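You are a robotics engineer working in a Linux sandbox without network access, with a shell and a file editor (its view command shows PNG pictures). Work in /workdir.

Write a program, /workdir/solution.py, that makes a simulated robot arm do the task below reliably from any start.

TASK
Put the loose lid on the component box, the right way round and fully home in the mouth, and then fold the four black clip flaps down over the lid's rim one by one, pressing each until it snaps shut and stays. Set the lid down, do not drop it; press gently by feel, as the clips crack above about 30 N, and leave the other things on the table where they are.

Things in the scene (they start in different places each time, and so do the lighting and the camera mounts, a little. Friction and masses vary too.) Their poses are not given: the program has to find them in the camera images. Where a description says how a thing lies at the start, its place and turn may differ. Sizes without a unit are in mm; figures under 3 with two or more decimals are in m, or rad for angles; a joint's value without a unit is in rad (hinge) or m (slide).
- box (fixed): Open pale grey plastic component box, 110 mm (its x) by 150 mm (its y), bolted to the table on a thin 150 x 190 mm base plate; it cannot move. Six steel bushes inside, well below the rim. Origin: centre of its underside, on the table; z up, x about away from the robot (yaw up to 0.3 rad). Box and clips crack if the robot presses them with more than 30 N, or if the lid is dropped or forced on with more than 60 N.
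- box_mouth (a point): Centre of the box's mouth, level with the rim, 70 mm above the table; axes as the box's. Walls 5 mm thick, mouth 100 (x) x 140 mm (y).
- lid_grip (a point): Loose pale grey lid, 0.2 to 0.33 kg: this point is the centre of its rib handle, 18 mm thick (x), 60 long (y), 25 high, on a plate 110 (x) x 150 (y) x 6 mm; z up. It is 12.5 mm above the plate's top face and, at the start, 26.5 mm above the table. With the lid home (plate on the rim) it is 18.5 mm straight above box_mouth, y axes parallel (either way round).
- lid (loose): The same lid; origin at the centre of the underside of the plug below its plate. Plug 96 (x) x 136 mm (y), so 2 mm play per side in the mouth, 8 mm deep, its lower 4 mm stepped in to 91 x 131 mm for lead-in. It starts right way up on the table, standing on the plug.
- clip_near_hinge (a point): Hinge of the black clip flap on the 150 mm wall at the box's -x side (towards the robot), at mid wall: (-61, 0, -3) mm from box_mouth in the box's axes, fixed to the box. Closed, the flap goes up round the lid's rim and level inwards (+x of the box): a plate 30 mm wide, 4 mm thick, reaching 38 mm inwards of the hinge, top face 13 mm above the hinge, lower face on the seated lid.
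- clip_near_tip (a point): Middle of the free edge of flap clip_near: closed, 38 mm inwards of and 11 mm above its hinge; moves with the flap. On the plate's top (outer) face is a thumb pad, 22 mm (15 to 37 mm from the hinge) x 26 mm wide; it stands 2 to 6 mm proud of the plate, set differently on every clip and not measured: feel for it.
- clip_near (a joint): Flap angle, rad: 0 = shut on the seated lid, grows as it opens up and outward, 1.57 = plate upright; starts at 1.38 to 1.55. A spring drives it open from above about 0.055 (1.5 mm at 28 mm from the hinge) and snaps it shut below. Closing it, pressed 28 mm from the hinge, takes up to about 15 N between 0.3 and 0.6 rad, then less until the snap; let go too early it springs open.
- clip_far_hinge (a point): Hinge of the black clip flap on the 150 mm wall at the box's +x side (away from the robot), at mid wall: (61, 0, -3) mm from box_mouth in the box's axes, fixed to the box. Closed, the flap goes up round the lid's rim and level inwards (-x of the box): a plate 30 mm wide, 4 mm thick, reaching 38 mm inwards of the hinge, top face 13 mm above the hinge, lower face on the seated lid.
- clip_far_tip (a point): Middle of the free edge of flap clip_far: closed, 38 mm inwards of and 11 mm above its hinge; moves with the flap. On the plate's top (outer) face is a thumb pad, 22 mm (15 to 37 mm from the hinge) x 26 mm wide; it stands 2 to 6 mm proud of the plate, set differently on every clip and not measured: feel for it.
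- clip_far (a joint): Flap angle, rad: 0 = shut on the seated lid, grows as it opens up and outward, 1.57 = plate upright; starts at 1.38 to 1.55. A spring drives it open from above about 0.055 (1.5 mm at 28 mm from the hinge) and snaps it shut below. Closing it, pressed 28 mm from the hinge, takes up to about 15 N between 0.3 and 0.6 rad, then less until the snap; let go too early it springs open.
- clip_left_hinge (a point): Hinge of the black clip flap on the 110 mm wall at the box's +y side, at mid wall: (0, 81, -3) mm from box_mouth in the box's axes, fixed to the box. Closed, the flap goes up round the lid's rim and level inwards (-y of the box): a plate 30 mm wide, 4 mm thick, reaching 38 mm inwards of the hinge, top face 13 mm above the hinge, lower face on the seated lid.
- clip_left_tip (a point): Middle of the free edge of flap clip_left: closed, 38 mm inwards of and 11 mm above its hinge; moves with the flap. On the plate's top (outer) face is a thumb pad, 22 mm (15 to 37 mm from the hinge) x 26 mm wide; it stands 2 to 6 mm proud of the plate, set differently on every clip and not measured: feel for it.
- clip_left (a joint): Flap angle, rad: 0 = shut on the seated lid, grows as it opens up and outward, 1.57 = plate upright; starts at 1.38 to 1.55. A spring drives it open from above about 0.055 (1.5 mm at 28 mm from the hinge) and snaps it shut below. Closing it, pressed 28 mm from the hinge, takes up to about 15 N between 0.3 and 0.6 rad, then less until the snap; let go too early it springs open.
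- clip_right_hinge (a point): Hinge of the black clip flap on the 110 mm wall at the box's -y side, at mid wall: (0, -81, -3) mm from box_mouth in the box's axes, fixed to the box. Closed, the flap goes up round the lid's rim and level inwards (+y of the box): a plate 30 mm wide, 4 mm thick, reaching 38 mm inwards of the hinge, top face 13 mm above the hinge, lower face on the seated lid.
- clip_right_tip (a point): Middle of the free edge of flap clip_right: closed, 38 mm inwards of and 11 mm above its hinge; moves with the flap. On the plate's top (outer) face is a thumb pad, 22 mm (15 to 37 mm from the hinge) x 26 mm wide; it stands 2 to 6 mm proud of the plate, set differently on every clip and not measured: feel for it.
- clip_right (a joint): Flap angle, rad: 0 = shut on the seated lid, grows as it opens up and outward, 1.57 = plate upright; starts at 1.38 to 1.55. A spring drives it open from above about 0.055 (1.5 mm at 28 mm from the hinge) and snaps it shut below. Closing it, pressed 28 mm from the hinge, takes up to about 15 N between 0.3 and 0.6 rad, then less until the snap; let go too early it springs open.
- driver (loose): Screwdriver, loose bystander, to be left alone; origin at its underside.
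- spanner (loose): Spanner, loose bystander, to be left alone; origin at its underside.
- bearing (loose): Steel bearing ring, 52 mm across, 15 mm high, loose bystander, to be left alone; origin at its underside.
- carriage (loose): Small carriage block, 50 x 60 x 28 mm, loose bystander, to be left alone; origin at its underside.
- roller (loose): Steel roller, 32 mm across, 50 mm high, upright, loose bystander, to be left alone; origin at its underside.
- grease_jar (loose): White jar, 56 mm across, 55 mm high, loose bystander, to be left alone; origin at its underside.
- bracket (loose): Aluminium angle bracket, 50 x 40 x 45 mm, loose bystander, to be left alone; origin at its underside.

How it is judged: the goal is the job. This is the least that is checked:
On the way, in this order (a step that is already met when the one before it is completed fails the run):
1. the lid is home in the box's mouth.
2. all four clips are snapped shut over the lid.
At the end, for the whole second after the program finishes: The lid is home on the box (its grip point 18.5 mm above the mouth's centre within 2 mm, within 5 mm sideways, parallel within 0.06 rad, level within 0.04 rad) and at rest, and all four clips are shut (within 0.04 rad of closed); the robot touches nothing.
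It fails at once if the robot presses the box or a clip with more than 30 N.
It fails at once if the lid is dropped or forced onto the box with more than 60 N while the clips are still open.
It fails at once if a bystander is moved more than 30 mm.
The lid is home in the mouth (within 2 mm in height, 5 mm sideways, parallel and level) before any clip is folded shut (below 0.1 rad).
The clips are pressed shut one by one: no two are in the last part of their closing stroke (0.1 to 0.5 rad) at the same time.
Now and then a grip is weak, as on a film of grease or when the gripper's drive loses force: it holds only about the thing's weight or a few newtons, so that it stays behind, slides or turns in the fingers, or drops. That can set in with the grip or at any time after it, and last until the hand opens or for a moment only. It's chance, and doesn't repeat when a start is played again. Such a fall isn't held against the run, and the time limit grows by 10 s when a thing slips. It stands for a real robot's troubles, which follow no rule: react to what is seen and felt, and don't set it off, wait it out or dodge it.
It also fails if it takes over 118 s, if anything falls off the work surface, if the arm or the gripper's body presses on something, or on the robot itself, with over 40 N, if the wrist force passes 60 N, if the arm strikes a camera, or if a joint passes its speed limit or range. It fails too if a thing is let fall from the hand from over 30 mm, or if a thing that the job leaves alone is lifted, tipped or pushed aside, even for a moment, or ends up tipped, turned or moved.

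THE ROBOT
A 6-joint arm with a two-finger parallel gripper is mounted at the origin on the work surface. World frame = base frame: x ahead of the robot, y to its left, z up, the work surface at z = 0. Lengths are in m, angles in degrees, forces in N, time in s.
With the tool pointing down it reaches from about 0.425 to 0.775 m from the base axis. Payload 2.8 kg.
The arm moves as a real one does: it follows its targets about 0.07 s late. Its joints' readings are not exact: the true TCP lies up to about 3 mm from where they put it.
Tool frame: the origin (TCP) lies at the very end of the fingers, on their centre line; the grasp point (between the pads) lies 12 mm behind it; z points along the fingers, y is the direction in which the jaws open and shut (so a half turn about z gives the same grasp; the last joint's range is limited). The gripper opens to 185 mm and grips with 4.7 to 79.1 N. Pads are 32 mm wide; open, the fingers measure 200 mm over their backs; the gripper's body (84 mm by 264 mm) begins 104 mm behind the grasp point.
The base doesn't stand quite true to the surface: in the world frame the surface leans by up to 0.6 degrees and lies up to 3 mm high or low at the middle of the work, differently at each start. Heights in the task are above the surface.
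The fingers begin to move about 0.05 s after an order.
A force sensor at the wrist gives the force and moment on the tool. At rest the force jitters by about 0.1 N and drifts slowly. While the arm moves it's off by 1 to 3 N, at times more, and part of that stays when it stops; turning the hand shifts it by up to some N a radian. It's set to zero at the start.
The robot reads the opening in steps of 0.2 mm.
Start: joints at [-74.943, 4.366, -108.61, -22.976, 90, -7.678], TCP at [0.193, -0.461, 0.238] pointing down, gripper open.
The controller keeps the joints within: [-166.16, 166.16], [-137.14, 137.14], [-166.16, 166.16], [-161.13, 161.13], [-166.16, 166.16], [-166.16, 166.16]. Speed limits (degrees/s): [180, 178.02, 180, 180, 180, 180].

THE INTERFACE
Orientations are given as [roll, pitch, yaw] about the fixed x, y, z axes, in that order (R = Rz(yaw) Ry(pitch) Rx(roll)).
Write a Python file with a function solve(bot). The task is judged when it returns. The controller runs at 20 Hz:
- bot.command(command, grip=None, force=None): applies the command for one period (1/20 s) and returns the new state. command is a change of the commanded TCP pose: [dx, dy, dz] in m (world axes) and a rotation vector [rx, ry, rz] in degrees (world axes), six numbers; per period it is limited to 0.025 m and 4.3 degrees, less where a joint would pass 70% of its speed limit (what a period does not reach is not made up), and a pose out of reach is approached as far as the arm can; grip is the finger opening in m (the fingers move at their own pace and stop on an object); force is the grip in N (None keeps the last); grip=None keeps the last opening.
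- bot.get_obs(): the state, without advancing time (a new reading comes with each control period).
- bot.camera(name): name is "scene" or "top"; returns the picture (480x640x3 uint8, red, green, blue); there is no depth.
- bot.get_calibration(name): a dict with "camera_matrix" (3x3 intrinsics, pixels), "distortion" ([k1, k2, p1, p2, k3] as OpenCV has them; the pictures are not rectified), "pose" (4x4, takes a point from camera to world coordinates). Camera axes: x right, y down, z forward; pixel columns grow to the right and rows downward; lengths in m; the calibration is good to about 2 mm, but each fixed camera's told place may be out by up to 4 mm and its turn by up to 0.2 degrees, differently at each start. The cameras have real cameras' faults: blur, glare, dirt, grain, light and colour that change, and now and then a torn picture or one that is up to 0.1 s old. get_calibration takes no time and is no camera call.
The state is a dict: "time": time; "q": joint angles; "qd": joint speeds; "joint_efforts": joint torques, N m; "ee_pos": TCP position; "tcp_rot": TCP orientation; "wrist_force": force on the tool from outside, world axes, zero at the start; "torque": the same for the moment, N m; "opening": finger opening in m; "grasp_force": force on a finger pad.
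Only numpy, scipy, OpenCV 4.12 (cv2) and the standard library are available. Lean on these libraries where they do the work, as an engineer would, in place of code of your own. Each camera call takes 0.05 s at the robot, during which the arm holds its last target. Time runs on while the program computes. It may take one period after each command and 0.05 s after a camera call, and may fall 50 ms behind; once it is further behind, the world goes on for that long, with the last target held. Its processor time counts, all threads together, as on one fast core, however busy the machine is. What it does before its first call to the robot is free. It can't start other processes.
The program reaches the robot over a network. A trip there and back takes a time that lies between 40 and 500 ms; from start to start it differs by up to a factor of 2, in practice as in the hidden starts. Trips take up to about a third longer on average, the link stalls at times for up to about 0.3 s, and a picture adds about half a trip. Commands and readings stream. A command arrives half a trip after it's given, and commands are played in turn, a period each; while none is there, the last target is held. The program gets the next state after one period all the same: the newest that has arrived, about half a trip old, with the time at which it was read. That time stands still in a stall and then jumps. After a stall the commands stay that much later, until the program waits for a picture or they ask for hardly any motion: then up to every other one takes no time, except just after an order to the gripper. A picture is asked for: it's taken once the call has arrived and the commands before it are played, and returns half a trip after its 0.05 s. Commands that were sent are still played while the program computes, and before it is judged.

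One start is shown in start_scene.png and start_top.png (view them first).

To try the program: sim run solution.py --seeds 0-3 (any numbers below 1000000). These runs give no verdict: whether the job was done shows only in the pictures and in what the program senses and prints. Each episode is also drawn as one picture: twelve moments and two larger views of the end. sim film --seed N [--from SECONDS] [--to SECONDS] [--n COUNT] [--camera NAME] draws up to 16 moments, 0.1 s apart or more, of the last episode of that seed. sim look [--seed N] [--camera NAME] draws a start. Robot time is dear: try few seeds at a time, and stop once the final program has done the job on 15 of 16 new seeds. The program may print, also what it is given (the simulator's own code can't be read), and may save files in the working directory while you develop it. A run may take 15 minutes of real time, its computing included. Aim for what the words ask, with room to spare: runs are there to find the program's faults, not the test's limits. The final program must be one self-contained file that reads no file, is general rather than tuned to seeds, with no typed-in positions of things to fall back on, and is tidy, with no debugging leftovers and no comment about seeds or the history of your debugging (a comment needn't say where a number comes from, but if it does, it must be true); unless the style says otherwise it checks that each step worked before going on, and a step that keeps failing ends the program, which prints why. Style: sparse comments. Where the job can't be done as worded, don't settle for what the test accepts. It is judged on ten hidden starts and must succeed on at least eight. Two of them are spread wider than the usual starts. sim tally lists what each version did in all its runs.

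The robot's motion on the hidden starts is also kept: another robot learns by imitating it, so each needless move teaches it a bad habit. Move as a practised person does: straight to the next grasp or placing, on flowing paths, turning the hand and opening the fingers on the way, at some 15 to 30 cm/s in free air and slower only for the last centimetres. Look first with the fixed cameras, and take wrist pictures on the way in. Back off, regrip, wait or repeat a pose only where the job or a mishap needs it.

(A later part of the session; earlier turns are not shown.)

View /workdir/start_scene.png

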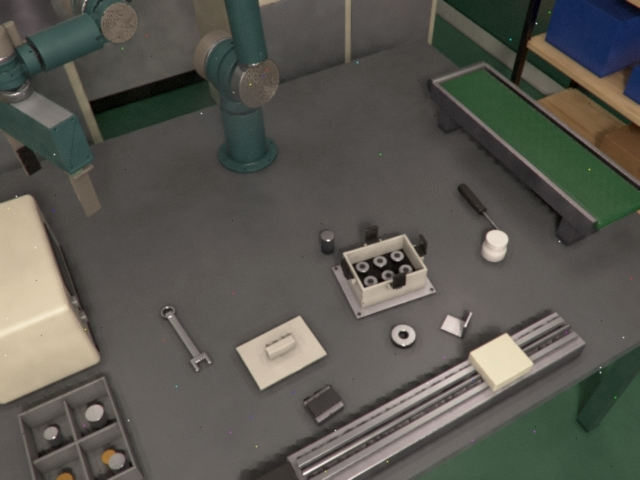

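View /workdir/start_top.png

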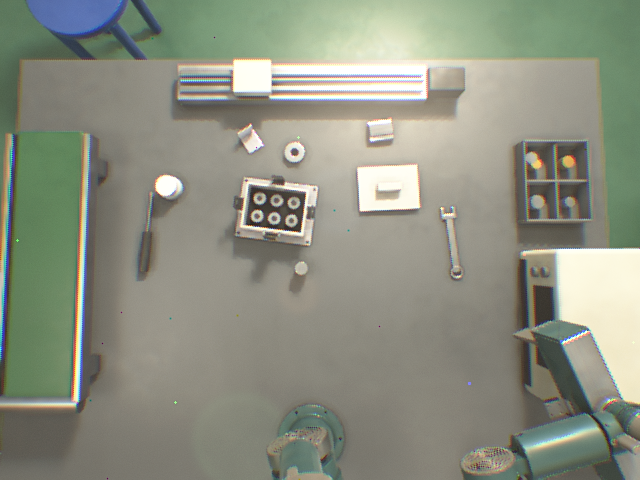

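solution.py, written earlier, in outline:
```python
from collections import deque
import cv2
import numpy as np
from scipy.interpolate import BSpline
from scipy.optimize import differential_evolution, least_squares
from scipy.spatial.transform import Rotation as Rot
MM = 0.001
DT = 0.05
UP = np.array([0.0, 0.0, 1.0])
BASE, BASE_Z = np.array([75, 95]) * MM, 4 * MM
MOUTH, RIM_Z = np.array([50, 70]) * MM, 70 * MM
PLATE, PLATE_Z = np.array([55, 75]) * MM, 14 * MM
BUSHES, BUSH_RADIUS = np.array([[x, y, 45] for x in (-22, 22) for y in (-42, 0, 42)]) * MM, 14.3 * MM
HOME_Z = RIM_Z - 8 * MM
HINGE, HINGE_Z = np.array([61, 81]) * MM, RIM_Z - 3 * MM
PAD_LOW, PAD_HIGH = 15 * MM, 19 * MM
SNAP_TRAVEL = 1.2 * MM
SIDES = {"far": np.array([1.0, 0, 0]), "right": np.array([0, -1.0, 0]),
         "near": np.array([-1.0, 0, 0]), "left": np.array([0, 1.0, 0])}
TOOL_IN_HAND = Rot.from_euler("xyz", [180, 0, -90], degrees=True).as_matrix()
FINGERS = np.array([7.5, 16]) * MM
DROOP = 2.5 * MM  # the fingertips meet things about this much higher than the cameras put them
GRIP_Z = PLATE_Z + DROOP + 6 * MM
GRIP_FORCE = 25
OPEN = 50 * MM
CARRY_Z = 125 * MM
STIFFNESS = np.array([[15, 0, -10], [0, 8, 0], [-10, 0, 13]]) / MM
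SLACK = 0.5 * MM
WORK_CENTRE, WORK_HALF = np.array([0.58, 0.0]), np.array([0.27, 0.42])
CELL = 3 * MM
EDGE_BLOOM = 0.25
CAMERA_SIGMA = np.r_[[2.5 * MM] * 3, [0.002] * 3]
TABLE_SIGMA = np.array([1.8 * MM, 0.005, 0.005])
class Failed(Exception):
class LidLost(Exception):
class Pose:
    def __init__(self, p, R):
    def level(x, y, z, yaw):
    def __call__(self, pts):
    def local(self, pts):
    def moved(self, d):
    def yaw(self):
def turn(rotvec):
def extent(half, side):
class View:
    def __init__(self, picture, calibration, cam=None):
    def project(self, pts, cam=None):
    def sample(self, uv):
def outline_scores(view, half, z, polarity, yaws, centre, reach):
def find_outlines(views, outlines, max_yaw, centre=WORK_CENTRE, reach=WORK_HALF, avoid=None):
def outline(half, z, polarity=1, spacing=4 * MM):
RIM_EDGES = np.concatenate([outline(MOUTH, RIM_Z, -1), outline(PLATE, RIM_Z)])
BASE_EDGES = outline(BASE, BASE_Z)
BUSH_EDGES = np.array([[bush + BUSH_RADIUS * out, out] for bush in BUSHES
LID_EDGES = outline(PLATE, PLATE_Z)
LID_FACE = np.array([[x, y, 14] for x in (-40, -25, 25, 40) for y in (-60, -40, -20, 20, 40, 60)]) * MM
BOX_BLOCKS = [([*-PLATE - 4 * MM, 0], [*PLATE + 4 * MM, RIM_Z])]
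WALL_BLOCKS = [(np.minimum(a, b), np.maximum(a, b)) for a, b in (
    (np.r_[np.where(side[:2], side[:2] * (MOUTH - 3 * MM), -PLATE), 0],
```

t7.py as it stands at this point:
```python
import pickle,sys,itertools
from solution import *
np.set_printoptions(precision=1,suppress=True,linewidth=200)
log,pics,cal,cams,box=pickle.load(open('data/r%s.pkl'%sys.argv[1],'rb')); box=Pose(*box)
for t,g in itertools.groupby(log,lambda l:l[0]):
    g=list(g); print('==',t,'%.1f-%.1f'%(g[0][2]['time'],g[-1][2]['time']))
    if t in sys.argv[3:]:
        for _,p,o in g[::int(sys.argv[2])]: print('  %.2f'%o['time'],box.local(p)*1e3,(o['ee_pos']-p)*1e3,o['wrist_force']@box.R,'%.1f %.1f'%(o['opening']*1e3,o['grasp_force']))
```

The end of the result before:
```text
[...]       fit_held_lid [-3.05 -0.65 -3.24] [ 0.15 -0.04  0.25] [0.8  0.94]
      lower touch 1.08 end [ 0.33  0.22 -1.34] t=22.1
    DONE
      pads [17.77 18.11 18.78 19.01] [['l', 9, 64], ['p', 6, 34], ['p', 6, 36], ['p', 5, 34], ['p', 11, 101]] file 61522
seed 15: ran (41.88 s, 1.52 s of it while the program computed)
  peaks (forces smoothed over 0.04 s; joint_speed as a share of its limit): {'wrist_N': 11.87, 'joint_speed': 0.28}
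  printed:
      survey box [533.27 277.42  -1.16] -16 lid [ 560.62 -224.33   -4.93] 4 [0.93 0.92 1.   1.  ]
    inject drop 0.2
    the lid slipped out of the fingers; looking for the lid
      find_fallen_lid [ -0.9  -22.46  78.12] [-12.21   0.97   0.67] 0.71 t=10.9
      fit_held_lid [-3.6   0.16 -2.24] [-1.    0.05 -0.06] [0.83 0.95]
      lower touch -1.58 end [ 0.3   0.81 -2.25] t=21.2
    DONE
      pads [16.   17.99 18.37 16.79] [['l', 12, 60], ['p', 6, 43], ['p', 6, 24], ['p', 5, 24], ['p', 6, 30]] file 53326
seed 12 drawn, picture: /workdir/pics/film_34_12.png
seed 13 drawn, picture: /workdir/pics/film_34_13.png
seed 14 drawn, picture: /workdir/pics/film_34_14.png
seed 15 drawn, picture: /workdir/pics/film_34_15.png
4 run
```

```bash
cd /workdir; sed -i "s/o\['wrist_force'\]@box.R,/o['wrist_force']@box.R,o['torque']@box.R*10,/" t7.py; python3 t7.py 45545 3 lower let_go seat; python3 t7.py 59663 6 lower feel_wall | head -90;  python3 t7.py 61522 4 lower | grep -v ==; ls -t pics | head -8
```

```bash
cd /workdir; cat > t10.py <<'E'
import pickle,sys
from solution import *
rows=[]
for f in sys.argv[1:]:
    log,pics,cal,cams,box=pickle.load(open('data/r%s.pkl'%f,'rb'));box=Pose(*box);row=[]
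    for t,n,im,o in pics[2:]:
        v=View(im,cal[n],Pose(*cams[n]));u=v.project(o['ee_pos'] if t=='aim' else box.p+[0,0,.06])
        c=cv2.resize(cv2.getRectSubPix(im[:,:,::-1].copy(),(120,120),tuple(u)),(320,320),interpolation=cv2.INTER_CUBIC)
        cv2.putText(c,t,(5,15),0,.5,(0,0,255));row.append(c)
    rows.append(np.hstack((row+[c*0]*6)[:6]))
cv2.imwrite('z.png',np.vstack(rows))
E
python3 t10.py 45545 59663 51809 61522 53326
```

View /workdir/z.png

```text
== pick_lid 1.3-5.5
== grip_handle 5.5-6.1
== carry 6.2-8.7
== aim 8.8-8.8
== carry 9.9-11.0
== seat 11.1-11.4
  11.07 [  1.4  -5.5 104. ] [ 2.4 -3.  37.4] [-0.4 -0.5 -1. ] [-0.4 -0.5  0. ] 18.0 25.0
  11.21 [  1.5  -5.5 100.1] [ 2.2 -2.8 24.4] [ 0.1 -0.7 -3. ] [ 0.  -0.1 -0.1] 18.0 25.0
  11.32 [ 1.5 -5.5 98. ] [ 0.7 -1.7 12.2] [-0.1 -0.6 -4. ] [ 0.4  0.2 -0.1] 18.0 25.0
== lower 11.5-13.8
  11.47 [ 1.5 -5.5 97.6] [ 0.7 -1.8  6.7] [-0.2 -0.6 -2.3] [ 0.1 -0.  -0. ] 18.0 25.0
  11.57 [ 1.5 -5.5 97.4] [ 0.8 -1.8  5. ] [-0.6 -0.7 -2.6] [ 0.2 -0.1  0.1] 18.0 25.0
  11.74 [ 1.4 -5.4 97.3] [ 0.2 -1.5  1.9] [-0.5 -0.5 -3. ] [ 0.2  0.  -0. ] 18.0 25.0
  11.88 [ 1.5 -5.1 96.4] [-0.1 -1.8  2.1] [-0.4 -0.4 -2.7] [ 0.1 -0.1 -0. ] 18.0 25.0
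  12.07 [ 1.5 -4.9 96. ] [-0.  -1.8  2.4] [-0.5 -0.6 -2.8] [0.3 0.  0. ] 18.0 25.0
  12.12 [ 1.6 -4.8 95.9] [ 0.  -1.7  2.4] [-0.4 -0.2 -2.7] [0.2 0.  0.1] 18.0 25.0
  12.34 [ 1.6 -4.7 95.3] [ 0.  -0.9  1.7] [-0.2 -0.2 -2.5] [ 0.3 -0.1 -0. ] 18.0 25.0
  12.50 [ 1.6 -4.8 94.5] [ 0.1 -0.6  2.2] [-0.3 -0.4 -2.4] [ 0.2 -0.1 -0.1] 18.0 25.0
  12.64 [ 1.6 -4.8 94.2] [ 0.2 -0.5  2.3] [-0.3 -0.5 -2.4] [ 0.3 -0.1 -0.1] 18.0 25.0
  12.82 [ 1.5 -4.8 93.6] [ 0.1 -0.4  1.7] [-0.6 -0.5 -2.6] [ 0.2  0.1 -0.1] 18.0 25.0
  12.96 [ 1.5 -4.9 92.8] [ 0.1 -0.3  2.2] [-0.2 -0.5 -2.2] [0.1 0.  0. ] 18.0 25.0
  13.10 [ 1.5 -5.  92.4] [ 0.2 -0.3  2.3] [-0.5 -0.4 -2.3] [ 0.3 -0.1 -0.1] 18.0 25.0
  13.27 [ 1.5 -5.  91.9] [ 0.2 -0.3  1.9] [-0.5 -0.7 -2.6] [ 0.3  0.1 -0.1] 18.0 25.0
  13.40 [ 1.4 -5.  91. ] [ 0.2 -0.2  2.2] [-0.7 -0.6 -2.6] [ 0.3  0.1 -0. ] 18.0 25.0
  13.56 [ 1.4 -5.1 90.7] [ 0.3 -0.2  2.4] [-0.5 -0.3 -2.5] [ 0.8 -0.1 -0.1] 18.0 25.0
  13.62 [ 1.4 -5.1 90.4] [ 0.3 -0.2  2.3] [-0.5 -0.3 -2.4] [ 0.7  0.  -0.1] 18.0 25.0
  13.83 [ 1.4 -5.2 91.4] [ 0.4 -0.2  0.5] [-4.6  4.7  6.5] [11.9 10.9 -1.8] 18.0 25.0
== let_go 13.9-14.3
  13.88 [ 1.4 -5.2 91.4] [ 0.4 -0.2  0.5] [-4.6  4.7  6.1] [11.8 10.8 -1.8] 18.0 25.0
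  14.06 [ 1.4 -5.2 91.4] [ 0.5 -0.2  0.4] [-7.3  7.4 11. ] [18.7 17.4 -2.2] 18.0 25.0
  14.18 [ 1.4 -5.2 91.4] [ 0.5 -0.2  0.4] [-8.4  8.9 13.7] [21.9 20.3 -2.6] 18.0 25.0
== press_clip 14.4-17.0
== press_until_snap 17.1-21.5
== press_clip 21.6-24.5
== press_until_snap 24.5-26.0
== press_clip 26.0-28.7
== press_until_snap 28.8-31.2
== press_clip 31.3-34.3
== press_until_snap 34.3-41.3
== shut_clips 41.3-42.1
== press_clip 43.1-45.9
== press_until_snap 45.9-47.0
== shut_clips 47.1-47.9
== pick_lid 0.9-4.5
== grip_handle 4.5-5.0
== carry 5.1-6.9
== aim 6.9-7.0
== carry 7.8-8.8
== seat 8.9-9.2
== lower 9.3-10.7
  9.30 [ 4.4 -1.2 91.6] [0.7 0.9 4.4] [ 0.1  0.1 -2.8] [-0.1 -0.2  0.1] 18.0 25.0
  9.60 [ 4.3 -1.4 90.5] [0.3 0.  2. ] [ 0.   0.4 -2.9] [-0.1 -0.3 -0.2] 18.0 25.0
  9.90 [ 4.2 -1.3 89.7] [ 0.2 -0.6  1.5] [-0.1  0.4 -2.7] [-0.2 -0.   0. ] 18.0 25.0
  10.18 [ 4.2 -1.1 88.3] [ 0.2 -0.8  2.3] [-0.1  0.3 -2.5] [-0.1 -0.1 -0.1] 18.0 25.0
  10.50 [ 4.2 -1.  87.1] [ 0.6 -0.9  2.4] [-0.5  0.4  0.2] [-2.3 -0.2 -0.3] 18.0 25.0
== work_in 10.7-11.1
== feel_wall 11.1-12.3
  11.12 [ 5.3 -1.6 90.4] [-0.3 -0.1 -1.8] [1.3 0.5 9.1] [-1.4 -8.8  0.4] 18.0 25.1
  11.60 [ 6.5 -1.6 90.4] [-1.5  0.2 -1.8] [1.5 0.8 8.9] [-1.2 -9.7  0.3] 18.0 25.1
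  11.89 [ 7.2 -1.6 90.4] [-1.9  0.4 -1.5] [-1.1 -0.1  4.6] [-3.3 -0.9 -0.3] 18.0 25.0
  12.19 [ 7.5 -1.6 90.4] [-1.9  0.1 -1.2] [-2.2  0.9 -1. ] [ 0.8  5.4 -1.3] 18.0 25.0
== work_in 12.3-12.8
== feel_wall 12.8-15.3
  12.80 [ 5.  -1.6 90.4] [ 0.6 -0.6 -1. ] [-3.2  1.1 -2.4] [ 1.6  9.  -2.2] 18.0 25.0
  13.07 [ 3.8 -1.6 90.4] [ 1.6 -0.9  0.6] [ 0.   0.7 -2.9] [-0.2  0.3 -0.2] 18.0 25.0
  13.40 [ 2.9 -1.6 90.4] [ 1.1 -1.2  0.9] [ 0.1  0.4 -2.8] [-0.3 -0.  -0.1] 18.0 25.0
  13.69 [ 1.8 -1.6 90.4] [ 1.5 -1.5  0.8] [ 0.1  0.5 -2.6] [-0.2 -0.  -0.1] 18.0 25.0
  13.99 [ 0.7 -1.6 90.4] [ 1.4 -1.6  0.8] [ 0.1  0.3 -2.4] [-0.1  0.   0. ] 18.0 25.0
  14.29 [-0.6 -1.6 90.4] [ 1.4 -0.8  0.8] [-0.1  0.4 -2.8] [-0.2 -0.1 -0.2] 18.0 25.0
  14.58 [-1.8 -1.6 90.4] [ 1.3 -0.7  0.8] [ 0.2  0.2 -2.7] [-0.2 -0.3 -0.1] 18.0 25.0
  14.89 [-3.2 -1.6 90.4] [ 1.5 -0.8  0.8] [ 0.2  0.4 -2.8] [-0.1  0.  -0.2] 18.0 25.0
  15.19 [-4.5 -1.6 90.4] [ 1.7 -0.9  1. ] [ 2.   0.5 -3.3] [-0.4 -5.3 -1.3] 18.0 25.0
== work_in 15.3-16.2
== feel_wall 16.2-19.2
  16.25 [ 1.5 -1.3 90.4] [ 3.5 -1.2  0.8] [ 0.2  0.1 -2.6] [-0.2 -0.2  0.1] 18.0 25.0
  16.51 [ 1.5  0.  90.4] [-0.3 -2.8 -1.1] [-0.2  0.3 -3.2] [-0.4  0.3 -0.2] 18.0 25.0
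  16.85 [ 1.5  0.3 90.4] [ 0.4 -2.2  0.6] [-0.1  0.2 -2.3] [-0.1 -0.1  0.1] 18.0 25.0
  17.10 [ 1.5  1.2 90.4] [ 0.  -1.7  0.8] [ 0.1  0.1 -2.4] [-0.   0.  -0.1] 18.0 25.0
  17.43 [ 1.5  2.6 90.4] [-0.5 -1.6  0.8] [ 0.2 -0.  -2.8] [-0.2 -0.2 -0.1] 18.0 25.0
  17.75 [ 1.5  3.7 90.4] [-1.  -1.5  0.8] [ 0.1 -0.  -2.8] [-0.1 -0.1  0. ] 18.0 25.0
  18.05 [ 1.5  5.1 90.4] [ 0.7 -1.5  2.4] [ 0.2 -0.  -2.4] [-0.3  0.1  0. ] 18.0 25.0
  18.35 [ 1.5  6.3 90.4] [ 1.  -1.3  2.2] [ 0.4 -0.7  4.4] [ 1.4  1.7 -0. ] 18.0 25.0
  18.65 [ 1.5  7.7 90.4] [ 0.5 -1.6  1.5] [-0.1 -1.6  5.5] [ 0.3  0.1 -0. ] 18.0 25.0
  18.92 [ 1.5  9.2 90.4] [ 0.5 -1.8  1.5] [-0.1 -1.8  5.6] [0.1 0.2 0.2] 18.0 25.0
  19.24 [ 1.5 10.5 90.4] [ 0.5 -1.7  1.6] [-0.1 -1.8  5.8] [0.1 0.1 0.1] 18.0 25.0
== work_in 19.3-20.0
== feel_wall 20.1-20.8
  20.10 [ 1.5 -1.9 90.4] [-1.2  0.2 -1.1] [ 0.2  0.2 -3. ] [-0.4 -0.2 -0.1] 18.0 25.0
  20.38 [ 1.5 -3.7 90.4] [0.3 1.2 0.5] [ 0.3  0.2 -2.9] [-0.3 -0.2 -0.2] 18.0 25.0
  20.68 [ 1.5 -5.5 90.4] [0.4 1.3 0.7] [-0.2  0.2 -2.7] [-0.2  0.1 -0. ] 18.0 25.0
== work_in 20.9-21.4
== carry 21.4-22.6
== aim 22.6-22.7
== carry 23.5-24.6
== seat 24.6-25.0
== lower 25.0-26.9
  24.98 [ 1.1 -2.4 93. ] [0.8 1.  5. ] [ 0.3  0.2 -2.4] [-0.2 -0.2 -0. ] 18.0 25.0
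  25.30 [ 1.1 -2.5 92. ] [ 0.3 -0.1  2. ] [ 0.1  0.2 -2.9] [-0.2 -0.1 -0.2] 18.0 25.0
  25.62 [ 1.  -2.4 91. ] [ 0.2 -0.6  1.7] [ 0.4  0.2 -2.8] [-0.1 -0.1 -0. ] 18.0 25.0
  25.87 [ 1.  -2.3 89.7] [ 0.3 -0.7  2.4] [ 0.1  0.3 -2.6] [-0.1  0.   0.1] 18.0 25.0
  26.21 [ 0.9 -2.1 88.3] [ 0.2 -0.9  2. ] [ 0.1  0.2 -2.7] [-0.   0.1 -0.2] 18.0 25.0
  26.51 [ 0.9 -2.  87.2] [ 0.1 -1.1  1.7] [ 0.1  0.3 -2.7] [-0.1 -0.  -0.1] 18.0 25.0
  26.81 [ 0.8 -1.8 86.2] [ 0.7 -1.2  2.3] [-0.8 -0.1  2.2] [-5.   4.1 -0.6] 18.0 25.0
== work_in 26.9-27.4
== feel_wall 27.5-28.8
  27.51 [ 2.1 -2.7 89.6] [-2.2 -0.2 -2.2] [ 0.1  0.5 -2.7] [ 0.3 -0.1 -0.2] 18.0 25.0
  27.80 [ 3.2 -2.7 89.6] [-1.5  0.2  0.2] [ 0.2  0.2 -2.5] [-0.1  0.  -0.2] 18.0 25.0
  27.93 [ 4.1 -2.7 89.6] [-1.8  0.4  0.7] [ 0.3  0.3 -2.9] [-0.2  0.   0. ] 18.0 25.0
  28.41 [ 5.5 -2.7 89.6] [-1.3  0.4  2.3] [-0.1  0.3 -2.6] [-0.1  0.  -0.1] 18.0 25.0
  28.68 [ 7.  -2.7 89.6] [-1.6 -0.   1.2] [-0.   0.2 -3. ] [-0.4  0.1 -0.1] 18.0 25.0
== work_in 28.9-29.4
== feel_wall 29.4-31.9
  29.40 [ 2.  -2.7 89.6] [ 2.1 -1.   0.2] [0.6 2.4 0.1] [ 4.2 -3.2 -0.4] 18.0 25.0
  29.70 [ 1.  -2.7 89.6] [ 1.5 -1.2  0.3] [ 1.   6.7 -2.7] [17.1 -3.3 -1.6] 18.0 25.0
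  30.01 [ 0.2 -2.7 89.6] [ 1.4 -1.2  0.4] [ 1.3  7.6 -2.3] [19.6 -3.7 -1.6] 18.0 25.0
  30.31 [-0.4 -2.7 89.6] [ 1.4 -1.3  0.5] [ 1.9  8.2 -2.3] [21.3 -4.2 -1.6] 18.0 25.0
  30.62 [-1.2 -2.7 89.6] [ 1.5 -1.2  0.5] [ 1.6  7.4 -2.5] [18.7 -3.7 -1.5] 18.0 25.0
  30.91 [-2.1 -2.7 89.6] [ 1.6 -1.2  0.5] [ 1.5  7.5 -2.3] [19.1 -3.8 -1.6] 18.0 25.0
  31.21 [-2.8 -2.7 89.6] [ 1.6 -1.2  0.5] [ 2.3  7.6 -2.9] [19.3 -6.  -1.3] 18.0 25.0
  31.52 [-3.2 -2.7 89.6] [ 1.1 -2.1  0.4] [ 0.7 -0.3  0.6] [-2.7 -0.9  0.1] 18.0 25.0
  31.79 [-4.5 -2.7 89.6] [ 1.4 -1.9  0.5] [ 1.4 -0.2 -1.2] [-2.7 -2.8 -0.5] 18.0 25.0
== work_in 31.9-32.6
== feel_wall 32.6-34.8
  32.65 [ 1.4 -2.4 89.6] [0. 0. 1.] [-0.3  0.2 -2.7] [-0.2  0.1  0. ] 18.0 25.0
  32.97 [ 1.4 -0.9 89.6] [-0.2 -1.5  0.9] [-0.1 -0.3 -2.5] [-0.5 -0.1 -0.1] 18.0 25.0
  33.26 [ 1.4 -0.2 89.6] [-0.2 -1.9  0.7] [-0.2  0.  -2.6] [-0.1 -0.  -0.1] 18.0 25.0
  33.57 [ 1.4  0.1 89.6] [ 0.3 -2.2  0.8] [-0.1  0.3 -2.7] [ 0.1 -0.1 -0. ] 18.0 25.0
  33.87 [ 1.4  0.8 89.6] [ 0.  -1.5  0.8] [ 0.2 -0.1 -2.7] [ 0. -0.  0.] 18.0 25.0
  34.16 [ 1.4  2.  89.6] [-0.1 -1.5  0.8] [ 0.1  0.  -2.5] [-0.1  0.  -0. ] 18.0 25.0
  34.44 [ 1.4  3.4 89.6] [-0.1 -1.6  0.8] [ 0.3 -0.1 -2.6] [0.1 0.1 0.1] 18.0 25.0
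  34.77 [ 1.4  4.6 89.6] [-0.2 -1.8  0.7] [ 0.  -2.3 -2.2] [-6.1  0.4 -0.8] 18.0 25.0
== work_in 34.9-35.5
== feel_wall 35.5-36.4
  18.93 [ 3.1  0.7 93.7] [ 0.7 -2.   6.2] [ 0.2  0.1 -3.2] [ 0.4 -0.2  0. ] 18.1 24.6
  19.09 [ 3.1  0.7 93.5] [ 0.6 -2.   3.5] [ 0.   0.1 -3.1] [0.2 0.  0.1] 18.1 24.6
  19.32 [ 3.1  1.1 92.8] [ 0.3 -1.6  1.9] [ 0.3  0.2 -2.9] [ 0.4 -0.1  0.1] 18.1 24.6
  19.45 [ 3.1  1.4 92.2] [ 0.4 -1.5  2.5] [ 0.1  0.1 -2.5] [ 0.5  0.  -0.1] 18.1 24.6
  19.73 [ 3.1  1.5 91.5] [ 0.2 -0.7  1.6] [ 0.1  0.1 -2.9] [ 0.4 -0.1 -0. ] 18.1 24.6
  19.93 [ 3.1  1.4 90.5] [ 0.1 -0.4  2.4] [ 0.   0.1 -2.9] [ 0.3 -0.   0.1] 18.1 24.6
  20.12 [ 3.   1.4 90.2] [ 0.3 -0.3  2.2] [-0.1 -0.  -2.8] [ 0.4 -0.  -0. ] 18.1 24.6
  20.31 [ 3.   1.3 89.2] [ 0.1 -0.2  1.9] [-0.  0. -3.] [ 0.4 -0.   0.2] 18.1 24.6
  20.53 [ 3.   1.3 88.9] [ 0.2 -0.2  2.1] [-0.1 -0.1 -2.9] [ 0.3 -0.1  0.1] 18.1 24.6
  20.68 [ 3.   1.2 88.6] [ 0.4 -0.2  2.2] [ 0.4  0.  -2.6] [ 0.1 -0.4 -0. ] 18.1 24.6
  20.92 [ 3.   1.1 87.6] [ 0.  -0.   1.9] [ 0.   0.2 -2.8] [ 0.3  0.  -0. ] 18.1 24.6
  21.12 [ 3.   1.1 86.9] [ 0.2 -0.   2.5] [ 0.1  0.3 -2.6] [ 0.4 -0.1 -0.1] 18.1 24.6
  21.32 [ 3.   1.  86.5] [0.4 0.  2.1] [-0.1 -0.  -0.3] [1.4 2.7 0. ] 18.1 24.6
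  21.52 [ 3.   1.  85.8] [ 0.5 -0.   2.3] [ 0.4 -0.7  0.1] [0.8 1.  0.2] 18.0 24.7
  21.73 [ 3.   1.  85.3] [0.5 0.  2.1] [ 0.9 -0.2  0.9] [ 1.2  0.7 -0. ] 18.0 24.8
  21.88 [ 3.   1.  84.6] [0.4 0.  2.1] [ 0.9 -0.5  1.5] [ 1.5  0.1 -0.2] 18.0 24.9
film_34_15.png
film_34_14.png
film_34_13.png
film_34_12.png
film_30_11.png
film_30_10.png
film_30_9.png
film_27_10.png
```

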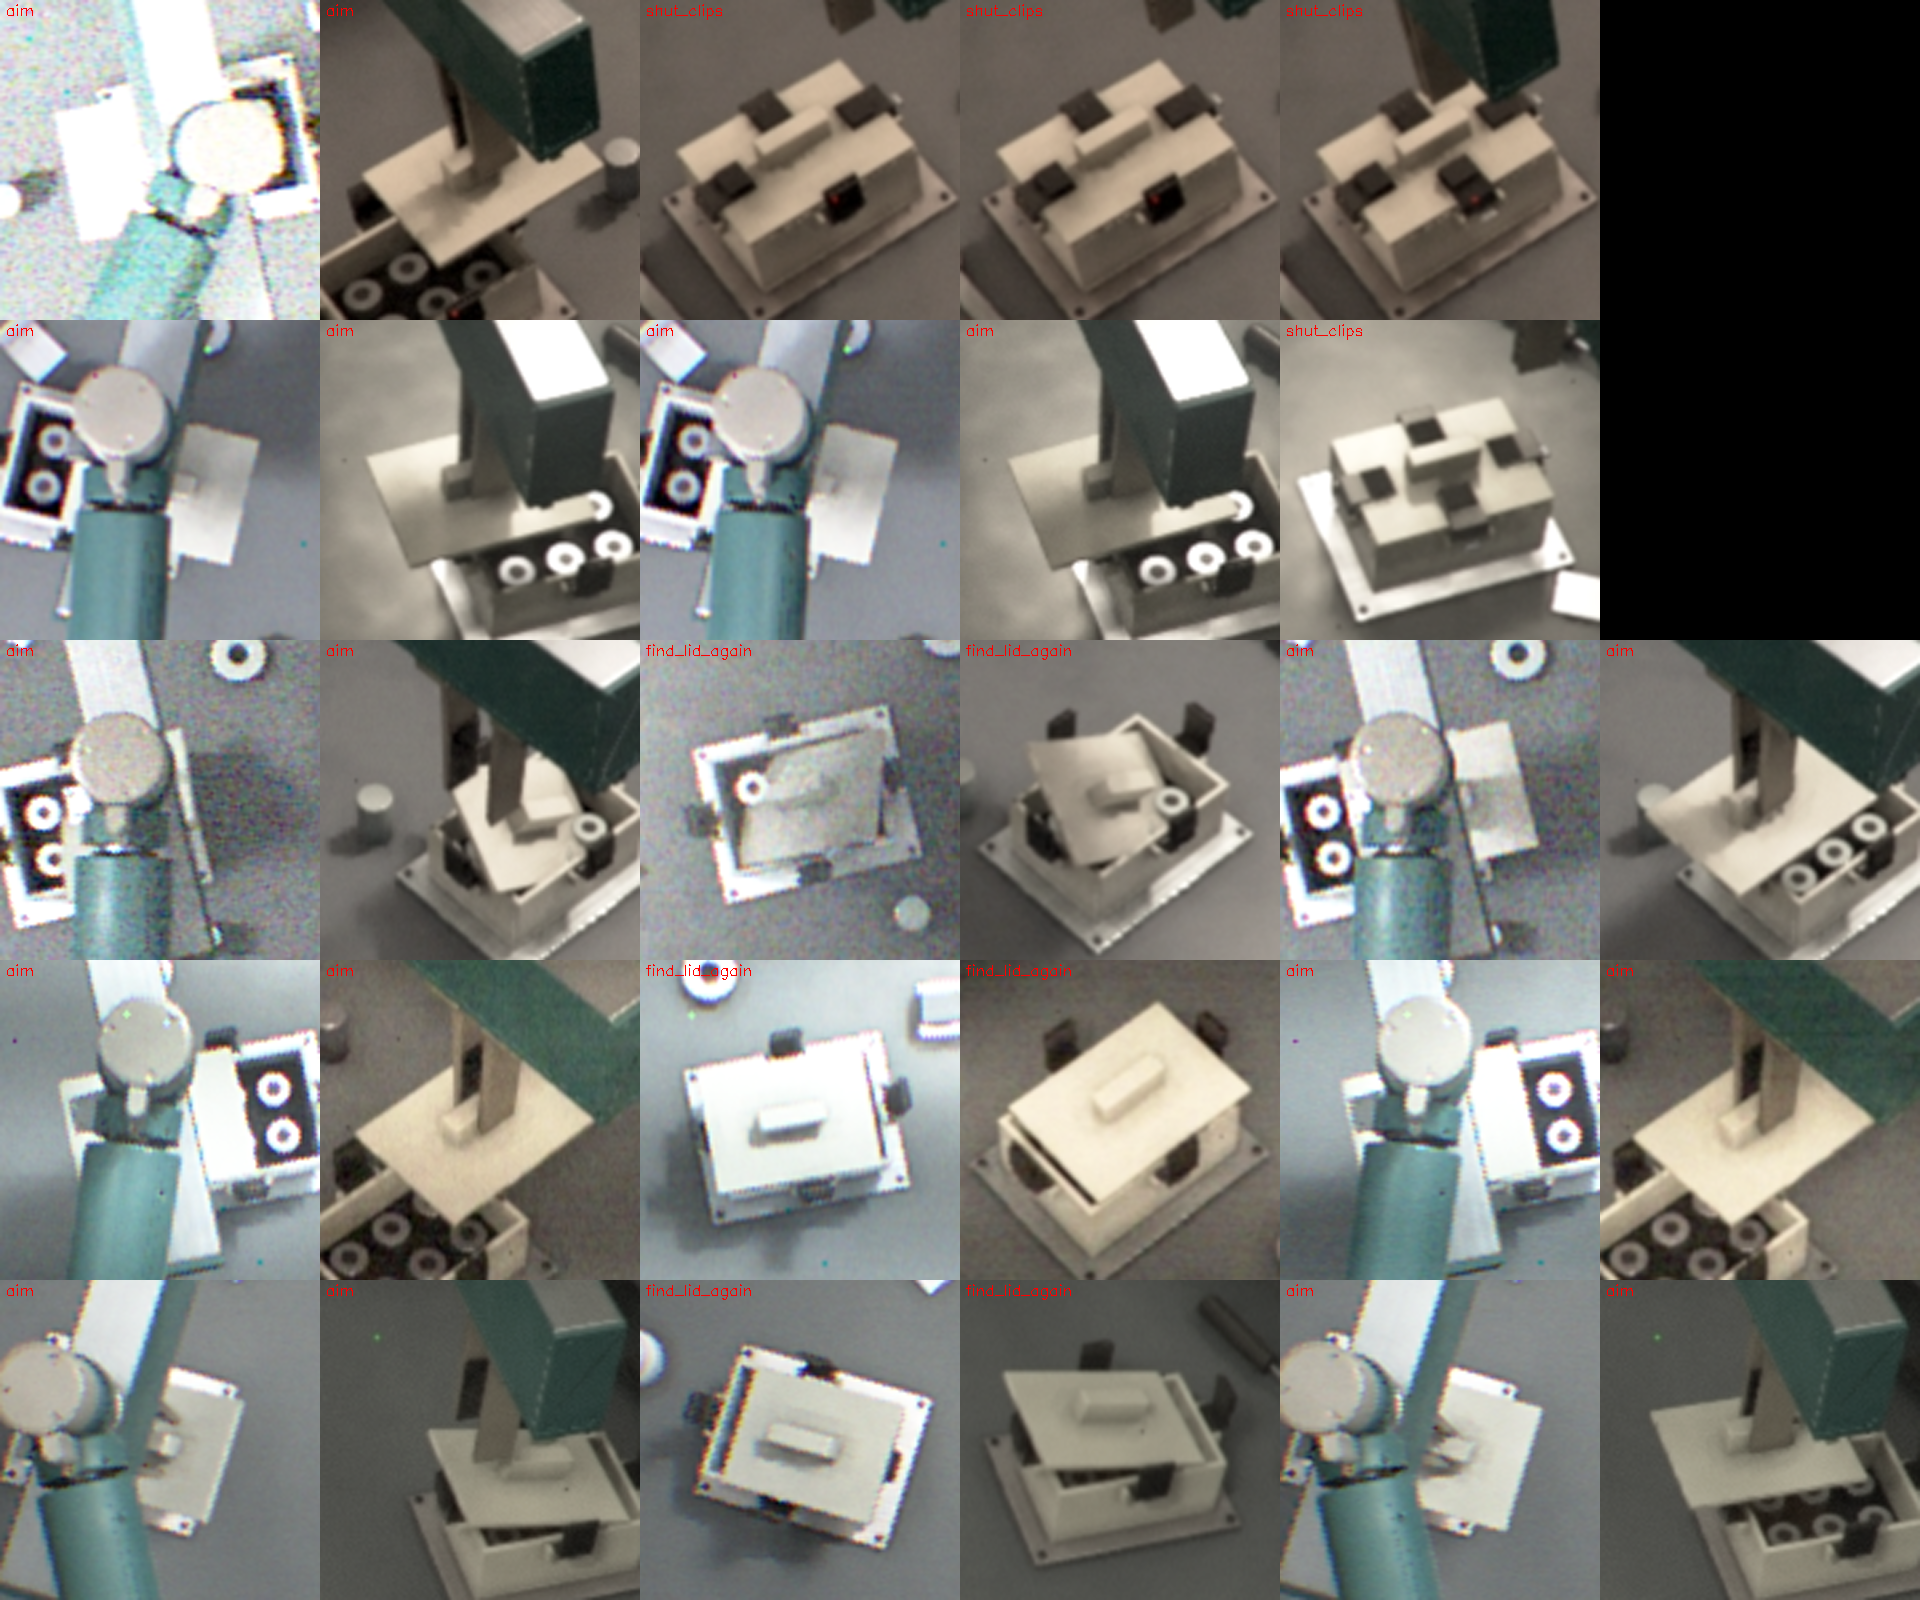

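```bash
cd /workdir; python3 t7.py 45545 5 press_until_snap press_clip | awk '($1>15.9 && $1<22.2) || ($1>33.3 && $1<41.5) || $1>44.8' | grep -v ==;echo; python3 t7.py 61522 5 press_until_snap | tail -24
```

```text
  16.02 [78.5  0.  99.4] [16.7  3.6 -3.9] [-0.7 -0.4 -1. ] [ 0.2  0.2 -0.1] 0.4 0.0
  16.35 [ 67.3   0.  101.9] [15.   2.  -2.4] [ 1.3 -0.1  2. ] [ 1.  -4.  -0.2] 0.4 1.0
  16.62 [54.1 -0.  99.8] [20.5  3.   2.2] [ 2.1 -0.5  0.8] [-0.9 -5.1  0. ] 0.4 1.1
  16.87 [45.   0.  94.6] [16.8  2.4  8. ] [ 3.6 -0.8 -0.2] [-0.7 -9.   0.1] 0.4 1.4
  17.09 [42.4 -0.  92.4] [8.4 1.  6.8] [ 4.3 -0.7  1.3] [  0.1 -11.8   0.2] 0.4 1.9
  17.32 [42.1 -0.  92.1] [ 2.1 -0.1  2.9] [ 4.6 -0.4  2.7] [  1.1 -12.    0.1] 0.4 2.2
  17.58 [41.1 -0.  90.7] [ 2.  -0.2  3.5] [4.8 0.6 4.1] [  2.1 -12.2   0.1] 0.4 2.5
  17.86 [40.8 -0.  90.4] [ 1.7 -0.3  3.5] [5.1 1.  4.3] [  3.8 -13.5   0.2] 0.4 2.7
  18.10 [40.5 -0.  90. ] [ 1.6 -0.4  3.6] [5.  1.7 4.7] [  4.7 -13.3   0.1] 0.4 2.8
  18.32 [40.3 -0.  89.7] [ 1.6 -0.4  3.8] [5.6 1.7 4.5] [  4.7 -14.5   0.2] 0.4 2.8
  18.60 [40.1 -0.  89.5] [ 1.6 -0.4  3.8] [5.3 1.9 5.2] [  5.2 -13.3   0. ] 0.4 3.1
  18.82 [40.  -0.  89.2] [ 1.6 -0.4  3.8] [4.8 2.2 5.8] [  6.  -12.2  -0. ] 0.4 3.4
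  19.09 [39.8 -0.  89. ] [ 1.6 -0.4  3.8] [4.5 2.4 6.6] [  7.  -11.5  -0. ] 0.4 3.7
  19.33 [39.6 -0.  88.7] [ 1.7 -0.4  3.9] [4.3 2.6 6.8] [  7.3 -10.5   0. ] 0.4 3.8
  19.59 [39.4 -0.  88.5] [ 1.7 -0.4  3.9] [3.9 2.9 7.6] [ 8.4 -9.4  0. ] 0.4 4.1
  19.84 [39.2 -0.  88.2] [ 1.7 -0.4  4. ] [3.8 3.1 8.1] [ 8.6 -9.2  0. ] 0.4 4.4
  20.11 [39. -0. 88.] [ 1.7 -0.4  4. ] [3.2 3.4 8.6] [ 9.2 -8.   0.2] 0.4 4.6
  20.36 [38.8 -0.  87.7] [ 1.7 -0.4  4. ] [2.9 3.6 8.8] [ 9.5 -7.4  0.1] 0.4 4.8
  20.60 [38.7 -0.  87.5] [ 1.7 -0.5  4. ] [2.6 3.8 9.5] [10.3 -6.9  0.1] 0.4 5.0
  20.86 [38.5 -0.  87.3] [ 1.7 -0.5  4.1] [ 2.4  4.1 10. ] [10.5 -6.2 -0.1] 0.4 5.2
  21.12 [38.4 -0.  87.1] [ 1.7 -0.5  4. ] [ 2.2  4.2 10.3] [11.1 -5.7 -0.1] 0.4 5.4
  21.37 [38.2 -0.  86.9] [ 1.8 -0.4  4.2] [2.  3.5 9.6] [ 9.2 -5.4 -0. ] 0.4 5.0
  21.61 [38.  -0.  87.7] [ 1.8 -0.5  3.2] [ 1.8  4.8 11.2] [12.3 -4.2 -0. ] 0.4 5.8
  21.78 [ 36.8  -4.5 109.3] [  2.1   4.2 -18.5] [ 1.7  5.1 11.9] [13.  -4.1 -0.1] 0.4 6.1
  22.11 [ 27.  -42.  134.9] [  1.2  43.9 -41.5] [2.2 0.  0.2] [ 0.2 -5.2  0.1] 0.4 1.0
  33.33 [  1.8 103.1 100.3] [-1.4 11.3 -2.3] [-0.1 -0.8  0.3] [-0.2 -0.1  0.1] 0.4 0.0
  33.59 [  1.8  90.  101.9] [-2.6 17.2 -3.1] [-0.3  0.1 -0.6] [ 0.2  0.  -0. ] 0.4 0.0
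  33.86 [ 1.8 77.1 98.1] [-3.2 19.   3.6] [-0.3  1.3 -0.4] [ 4.2 -0.1 -0. ] 0.4 0.7
  34.11 [ 1.8 69.5 92.8] [-1.8 12.7 10. ] [0.7 1.8 5.3] [ 4.7 -1.9  0.1] 0.4 2.4
  34.32 [ 1.8 68.  91.4] [-0.3  4.4  6.7] [-0.9 -0.4  8.2] [-0.4  1.6 -0.1] 0.4 3.7
  34.57 [ 1.8 67.8 91.1] [ 0.6 -0.9  2.7] [-0.7 -1.6  8. ] [-4.1  1.5 -0.2] 0.4 3.8
  34.79 [ 1.8 67.6 90.9] [ 0.6 -1.3  2.5] [-1.  -1.2  7.9] [-3.9  2.1 -0.2] 0.4 3.6
  35.02 [ 1.8 67.4 90.6] [ 0.7 -1.2  2.6] [-1.9 -1.9  8.2] [-5.1  4.7 -0.4] 0.4 3.8
  35.28 [ 1.8 67.2 90.4] [ 0.7 -1.4  2.5] [-1.4 -1.7  8. ] [-4.5  3.1 -0.2] 0.4 3.7
  35.55 [ 1.8 67.  90.1] [ 0.7 -1.4  2.6] [-1.8 -1.7  7.6] [-5.   3.3 -0.1] 0.4 3.7
  35.76 [ 1.8 66.8 89.9] [ 0.7 -1.4  2.6] [-1.8 -1.9  7.8] [-5.2  3.3 -0.1] 0.4 3.7
  36.01 [ 1.8 66.6 89.6] [ 0.7 -1.4  2.6] [-1.9 -1.9  7.9] [-5.7  3.4 -0.1] 0.4 3.7
  36.32 [ 1.8 66.5 89.4] [ 0.7 -1.5  2.6] [-1.8 -2.2  7.7] [-6.   3.6 -0.2] 0.4 3.6
  36.45 [ 1.8 66.3 89.1] [ 0.7 -1.4  2.8] [-2.  -2.3  8. ] [-6.2  3.7 -0. ] 0.4 3.6
  36.80 [ 1.8 66.2 89. ] [ 0.7 -1.6  2.6] [-2.1 -2.4  7.8] [-6.4  3.6 -0.3] 0.4 3.6
  37.05 [ 1.8 66.  88.7] [ 0.7 -1.6  2.6] [-1.7 -2.4  7.8] [-7.   3.8 -0.2] 0.4 3.6
  37.29 [ 1.8 65.8 88.5] [ 0.7 -1.6  2.6] [-1.8 -2.5  7.9] [-7.5  3.8 -0.3] 0.4 3.6
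  37.51 [ 1.8 65.6 88.2] [ 0.7 -1.6  2.7] [-1.7 -3.   7.7] [-7.8  3.8 -0.2] 0.4 3.5
  37.80 [ 1.8 65.4 88. ] [ 0.7 -1.7  2.6] [-1.5 -3.   7.5] [-8.2  3.7 -0.1] 0.4 3.5
  38.02 [ 1.8 65.2 87.7] [ 0.7 -1.7  2.7] [-1.7 -3.4  7.5] [-8.5  3.7 -0.1] 0.4 3.4
  38.27 [ 1.8 65.  87.5] [ 0.7 -1.7  2.7] [-1.8 -3.2  7.4] [-8.9  3.8 -0.1] 0.4 3.4
  38.52 [ 1.8 64.8 87.2] [ 0.7 -1.7  2.7] [-1.7 -3.8  7.2] [-9.1  3.5 -0.3] 0.4 3.3
  38.76 [ 1.8 64.7 87. ] [ 0.7 -1.7  2.7] [-1.6 -3.8  7. ] [-9.6  3.5 -0.1] 0.4 3.2
  39.03 [ 1.8 64.5 86.7] [ 0.7 -1.8  2.6] [-1.5 -3.8  7. ] [-10.1   3.4  -0.1] 0.4 3.1
  39.27 [ 1.8 64.3 86.5] [ 0.7 -1.8  2.6] [-1.4 -4.   6.6] [-10.5   3.1  -0.2] 0.4 3.1
  39.56 [ 1.8 64.1 86.3] [ 0.7 -1.7  2.6] [-1.4 -3.9  6.3] [-10.7   3.2  -0.1] 0.4 2.9
  39.81 [ 1.8 63.9 86. ] [ 0.7 -1.8  2.5] [-1.  -3.9  5.7] [-9.9  1.6 -0.1] 0.4 2.7
  39.99 [ 1.8 63.7 85.8] [ 0.7 -1.8  2.6] [-0.8 -4.1  5.7] [-10.3   0.9  -0.2] 0.4 2.6
  40.29 [ 1.8 63.6 85.5] [ 0.6 -1.7  2.5] [-0.5 -3.9  5.1] [-9.7  0.6  0.1] 0.4 2.4
  40.56 [ 1.8 63.4 85.3] [ 0.6 -1.8  2.4] [-0.3 -4.1  4.9] [-10.5   0.2   0.1] 0.4 2.3
  40.76 [ 1.8 63.2 85. ] [ 0.7 -1.7  2.2] [-1.1 -3.4  3.6] [-8.3  2.2 -0.1] 0.4 1.7
  41.05 [ 1.8 62.8 84.4] [ 0.8 -1.3  2.1] [-1.1 -1.8  1.4] [-3.2  1.7  0.1] 0.4 0.8
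  44.91 [80.  -0.  98.8] [15.   4.5 -3.8] [-0.3 -0.4 -0.9] [0.2 0.2 0. ] 0.4 0.0
  45.14 [ 69.4   0.  101.8] [15.3  2.4 -3.4] [-0.6 -0.4 -0.3] [-0.   0.2 -0. ] 0.4 0.0
  45.34 [ 55.9  -0.  100.4] [23.6  3.5 -0.2] [1.5 0.4 0.4] [ 2.3 -3.9 -0.1] 0.4 0.8
  45.64 [44.6 -0.  94.4] [20.5  2.9  8.6] [ 2.7 -0.  -0.2] [ 0.7 -7.8  0. ] 0.4 1.2
  45.84 [40. -0. 90.] [15.   1.9 11.3] [4.1 0.2 0.5] [  1.  -11.2   0.1] 0.4 1.6
  45.94 [39.7 -0.  89.6] [10.7  1.1  9.6] [4.6 0.1 1.7] [  1.2 -11.9   0.2] 0.4 1.9
  46.26 [39.5 -0.  89.4] [ 1.5 -0.5  3.6] [2.6 0.7 2.2] [ 0.9 -7.3  0.2] 0.4 1.5
  46.52 [38.7 -0.  88.3] [ 0.8 -0.7  2.7] [-2.9  0.5  5. ] [ 2.   6.8 -0.1] 0.4 2.4
  46.77 [37.6 -0.  86.8] [ 1.3 -0.6  3.1] [-3.9  0.5  4.4] [ 1.7  9.5 -0.1] 0.4 2.0
  46.98 [36.7 -0.  85.7] [ 1.3 -0.2  2.5] [-0.3 -0.3 -0.4] [ 0.1 -0.  -0. ] 0.4 0.0

== press_clip 36.3-39.1
== press_until_snap 39.1-44.3
  39.07 [ 3.5 68.  91.4] [-3.2 14.8 11.9] [0.3 3.  0.4] [8.8 0.4 0.1] 0.4 1.3
  39.53 [ 3.5 67.8 91.2] [0.3 0.8 5.5] [-4.1 -0.  10. ] [-1.9 10.7 -0.6] 0.4 4.4
  39.74 [ 3.5 67.7 91. ] [ 0.8 -2.1  3.3] [-2.5 -2.   9.3] [-6.   7.  -0.5] 0.4 4.3
  40.01 [ 3.5 67.5 90.8] [ 0.8 -2.2  3.4] [-3.3 -1.8  8.9] [-5.7  8.7 -0.5] 0.4 4.2
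  40.27 [ 3.5 67.3 90.5] [ 0.9 -2.2  3.4] [-3.6 -1.9  9.2] [-6.2  9.3 -0.5] 0.4 4.2
  40.53 [ 3.5 67.1 90.3] [ 0.9 -2.3  3.4] [-3.6 -1.8  8.9] [-6.   9.1 -0.4] 0.4 4.0
  40.75 [ 3.5 67.  90. ] [ 0.9 -2.4  3.5] [-3.5 -2.1  8.8] [-6.5  9.2 -0.5] 0.4 4.0
  41.02 [ 3.5 66.8 89.8] [ 0.9 -2.5  3.4] [-3.6 -2.1  8.8] [-7.2  9.5 -0.6] 0.4 4.0
  41.23 [ 3.5 66.6 89.6] [ 0.9 -2.6  3.4] [-3.5 -2.2  8.5] [-7.4  9.6 -0.6] 0.4 3.9
  41.50 [ 3.5 66.4 89.3] [ 0.9 -2.6  3.4] [-3.6 -2.3  8.2] [-7.8  9.6 -0.5] 0.4 3.8
  41.77 [ 3.5 66.2 89.1] [ 1.  -2.7  3.4] [-3.8 -2.7  8.2] [-8.2 10.  -0.5] 0.4 3.8
  42.02 [ 3.5 66.1 88.8] [ 1.  -2.7  3.5] [-3.9 -2.8  7.9] [-8.8 10.3 -0.6] 0.4 3.7
  42.27 [ 3.5 65.9 88.6] [ 1.  -2.8  3.4] [-3.8 -2.8  7.6] [-8.5  9.8 -0.5] 0.4 3.5
  42.53 [ 3.5 65.7 88.3] [ 1.  -2.9  3.4] [-3.7 -3.1  7.2] [-9.2  9.9 -0.6] 0.4 3.4
  42.77 [ 3.5 65.5 88.1] [ 1.  -2.8  3.4] [-3.4 -3.2  6.8] [-9.1  8.9 -0.6] 0.4 3.2
  43.02 [ 3.5 65.3 87.8] [ 1.1 -2.8  3.4] [-3.2 -3.3  6.5] [-8.6  8.2 -0.5] 0.4 3.0
  43.22 [ 3.5 65.1 87.6] [ 1.1 -2.8  3.4] [-3.  -3.3  6.1] [-9.2  7.8 -0.5] 0.4 2.8
  43.51 [ 3.5 64.9 87.3] [ 1.1 -2.9  3.4] [-2.9 -3.5  5.7] [-9.3  7.4 -0.4] 0.4 2.6
  43.77 [ 3.5 64.8 87.1] [ 1.1 -3.   3.4] [-2.9 -3.6  5.2] [-10.1   7.3  -0.5] 0.4 2.5
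  43.98 [ 3.5 64.6 86.8] [ 1.2 -2.8  3.2] [-2.2 -3.1  3.7] [-7.5  5.9 -0.4] 0.4 1.8
  44.27 [ 3.5 64.4 86.6] [ 0.9 -1.8  1.8] [-0.2  0.2 -0.1] [ 0.3  0.3 -0. ] 0.4 0.0
== shut_clips 44.3-45.2
```

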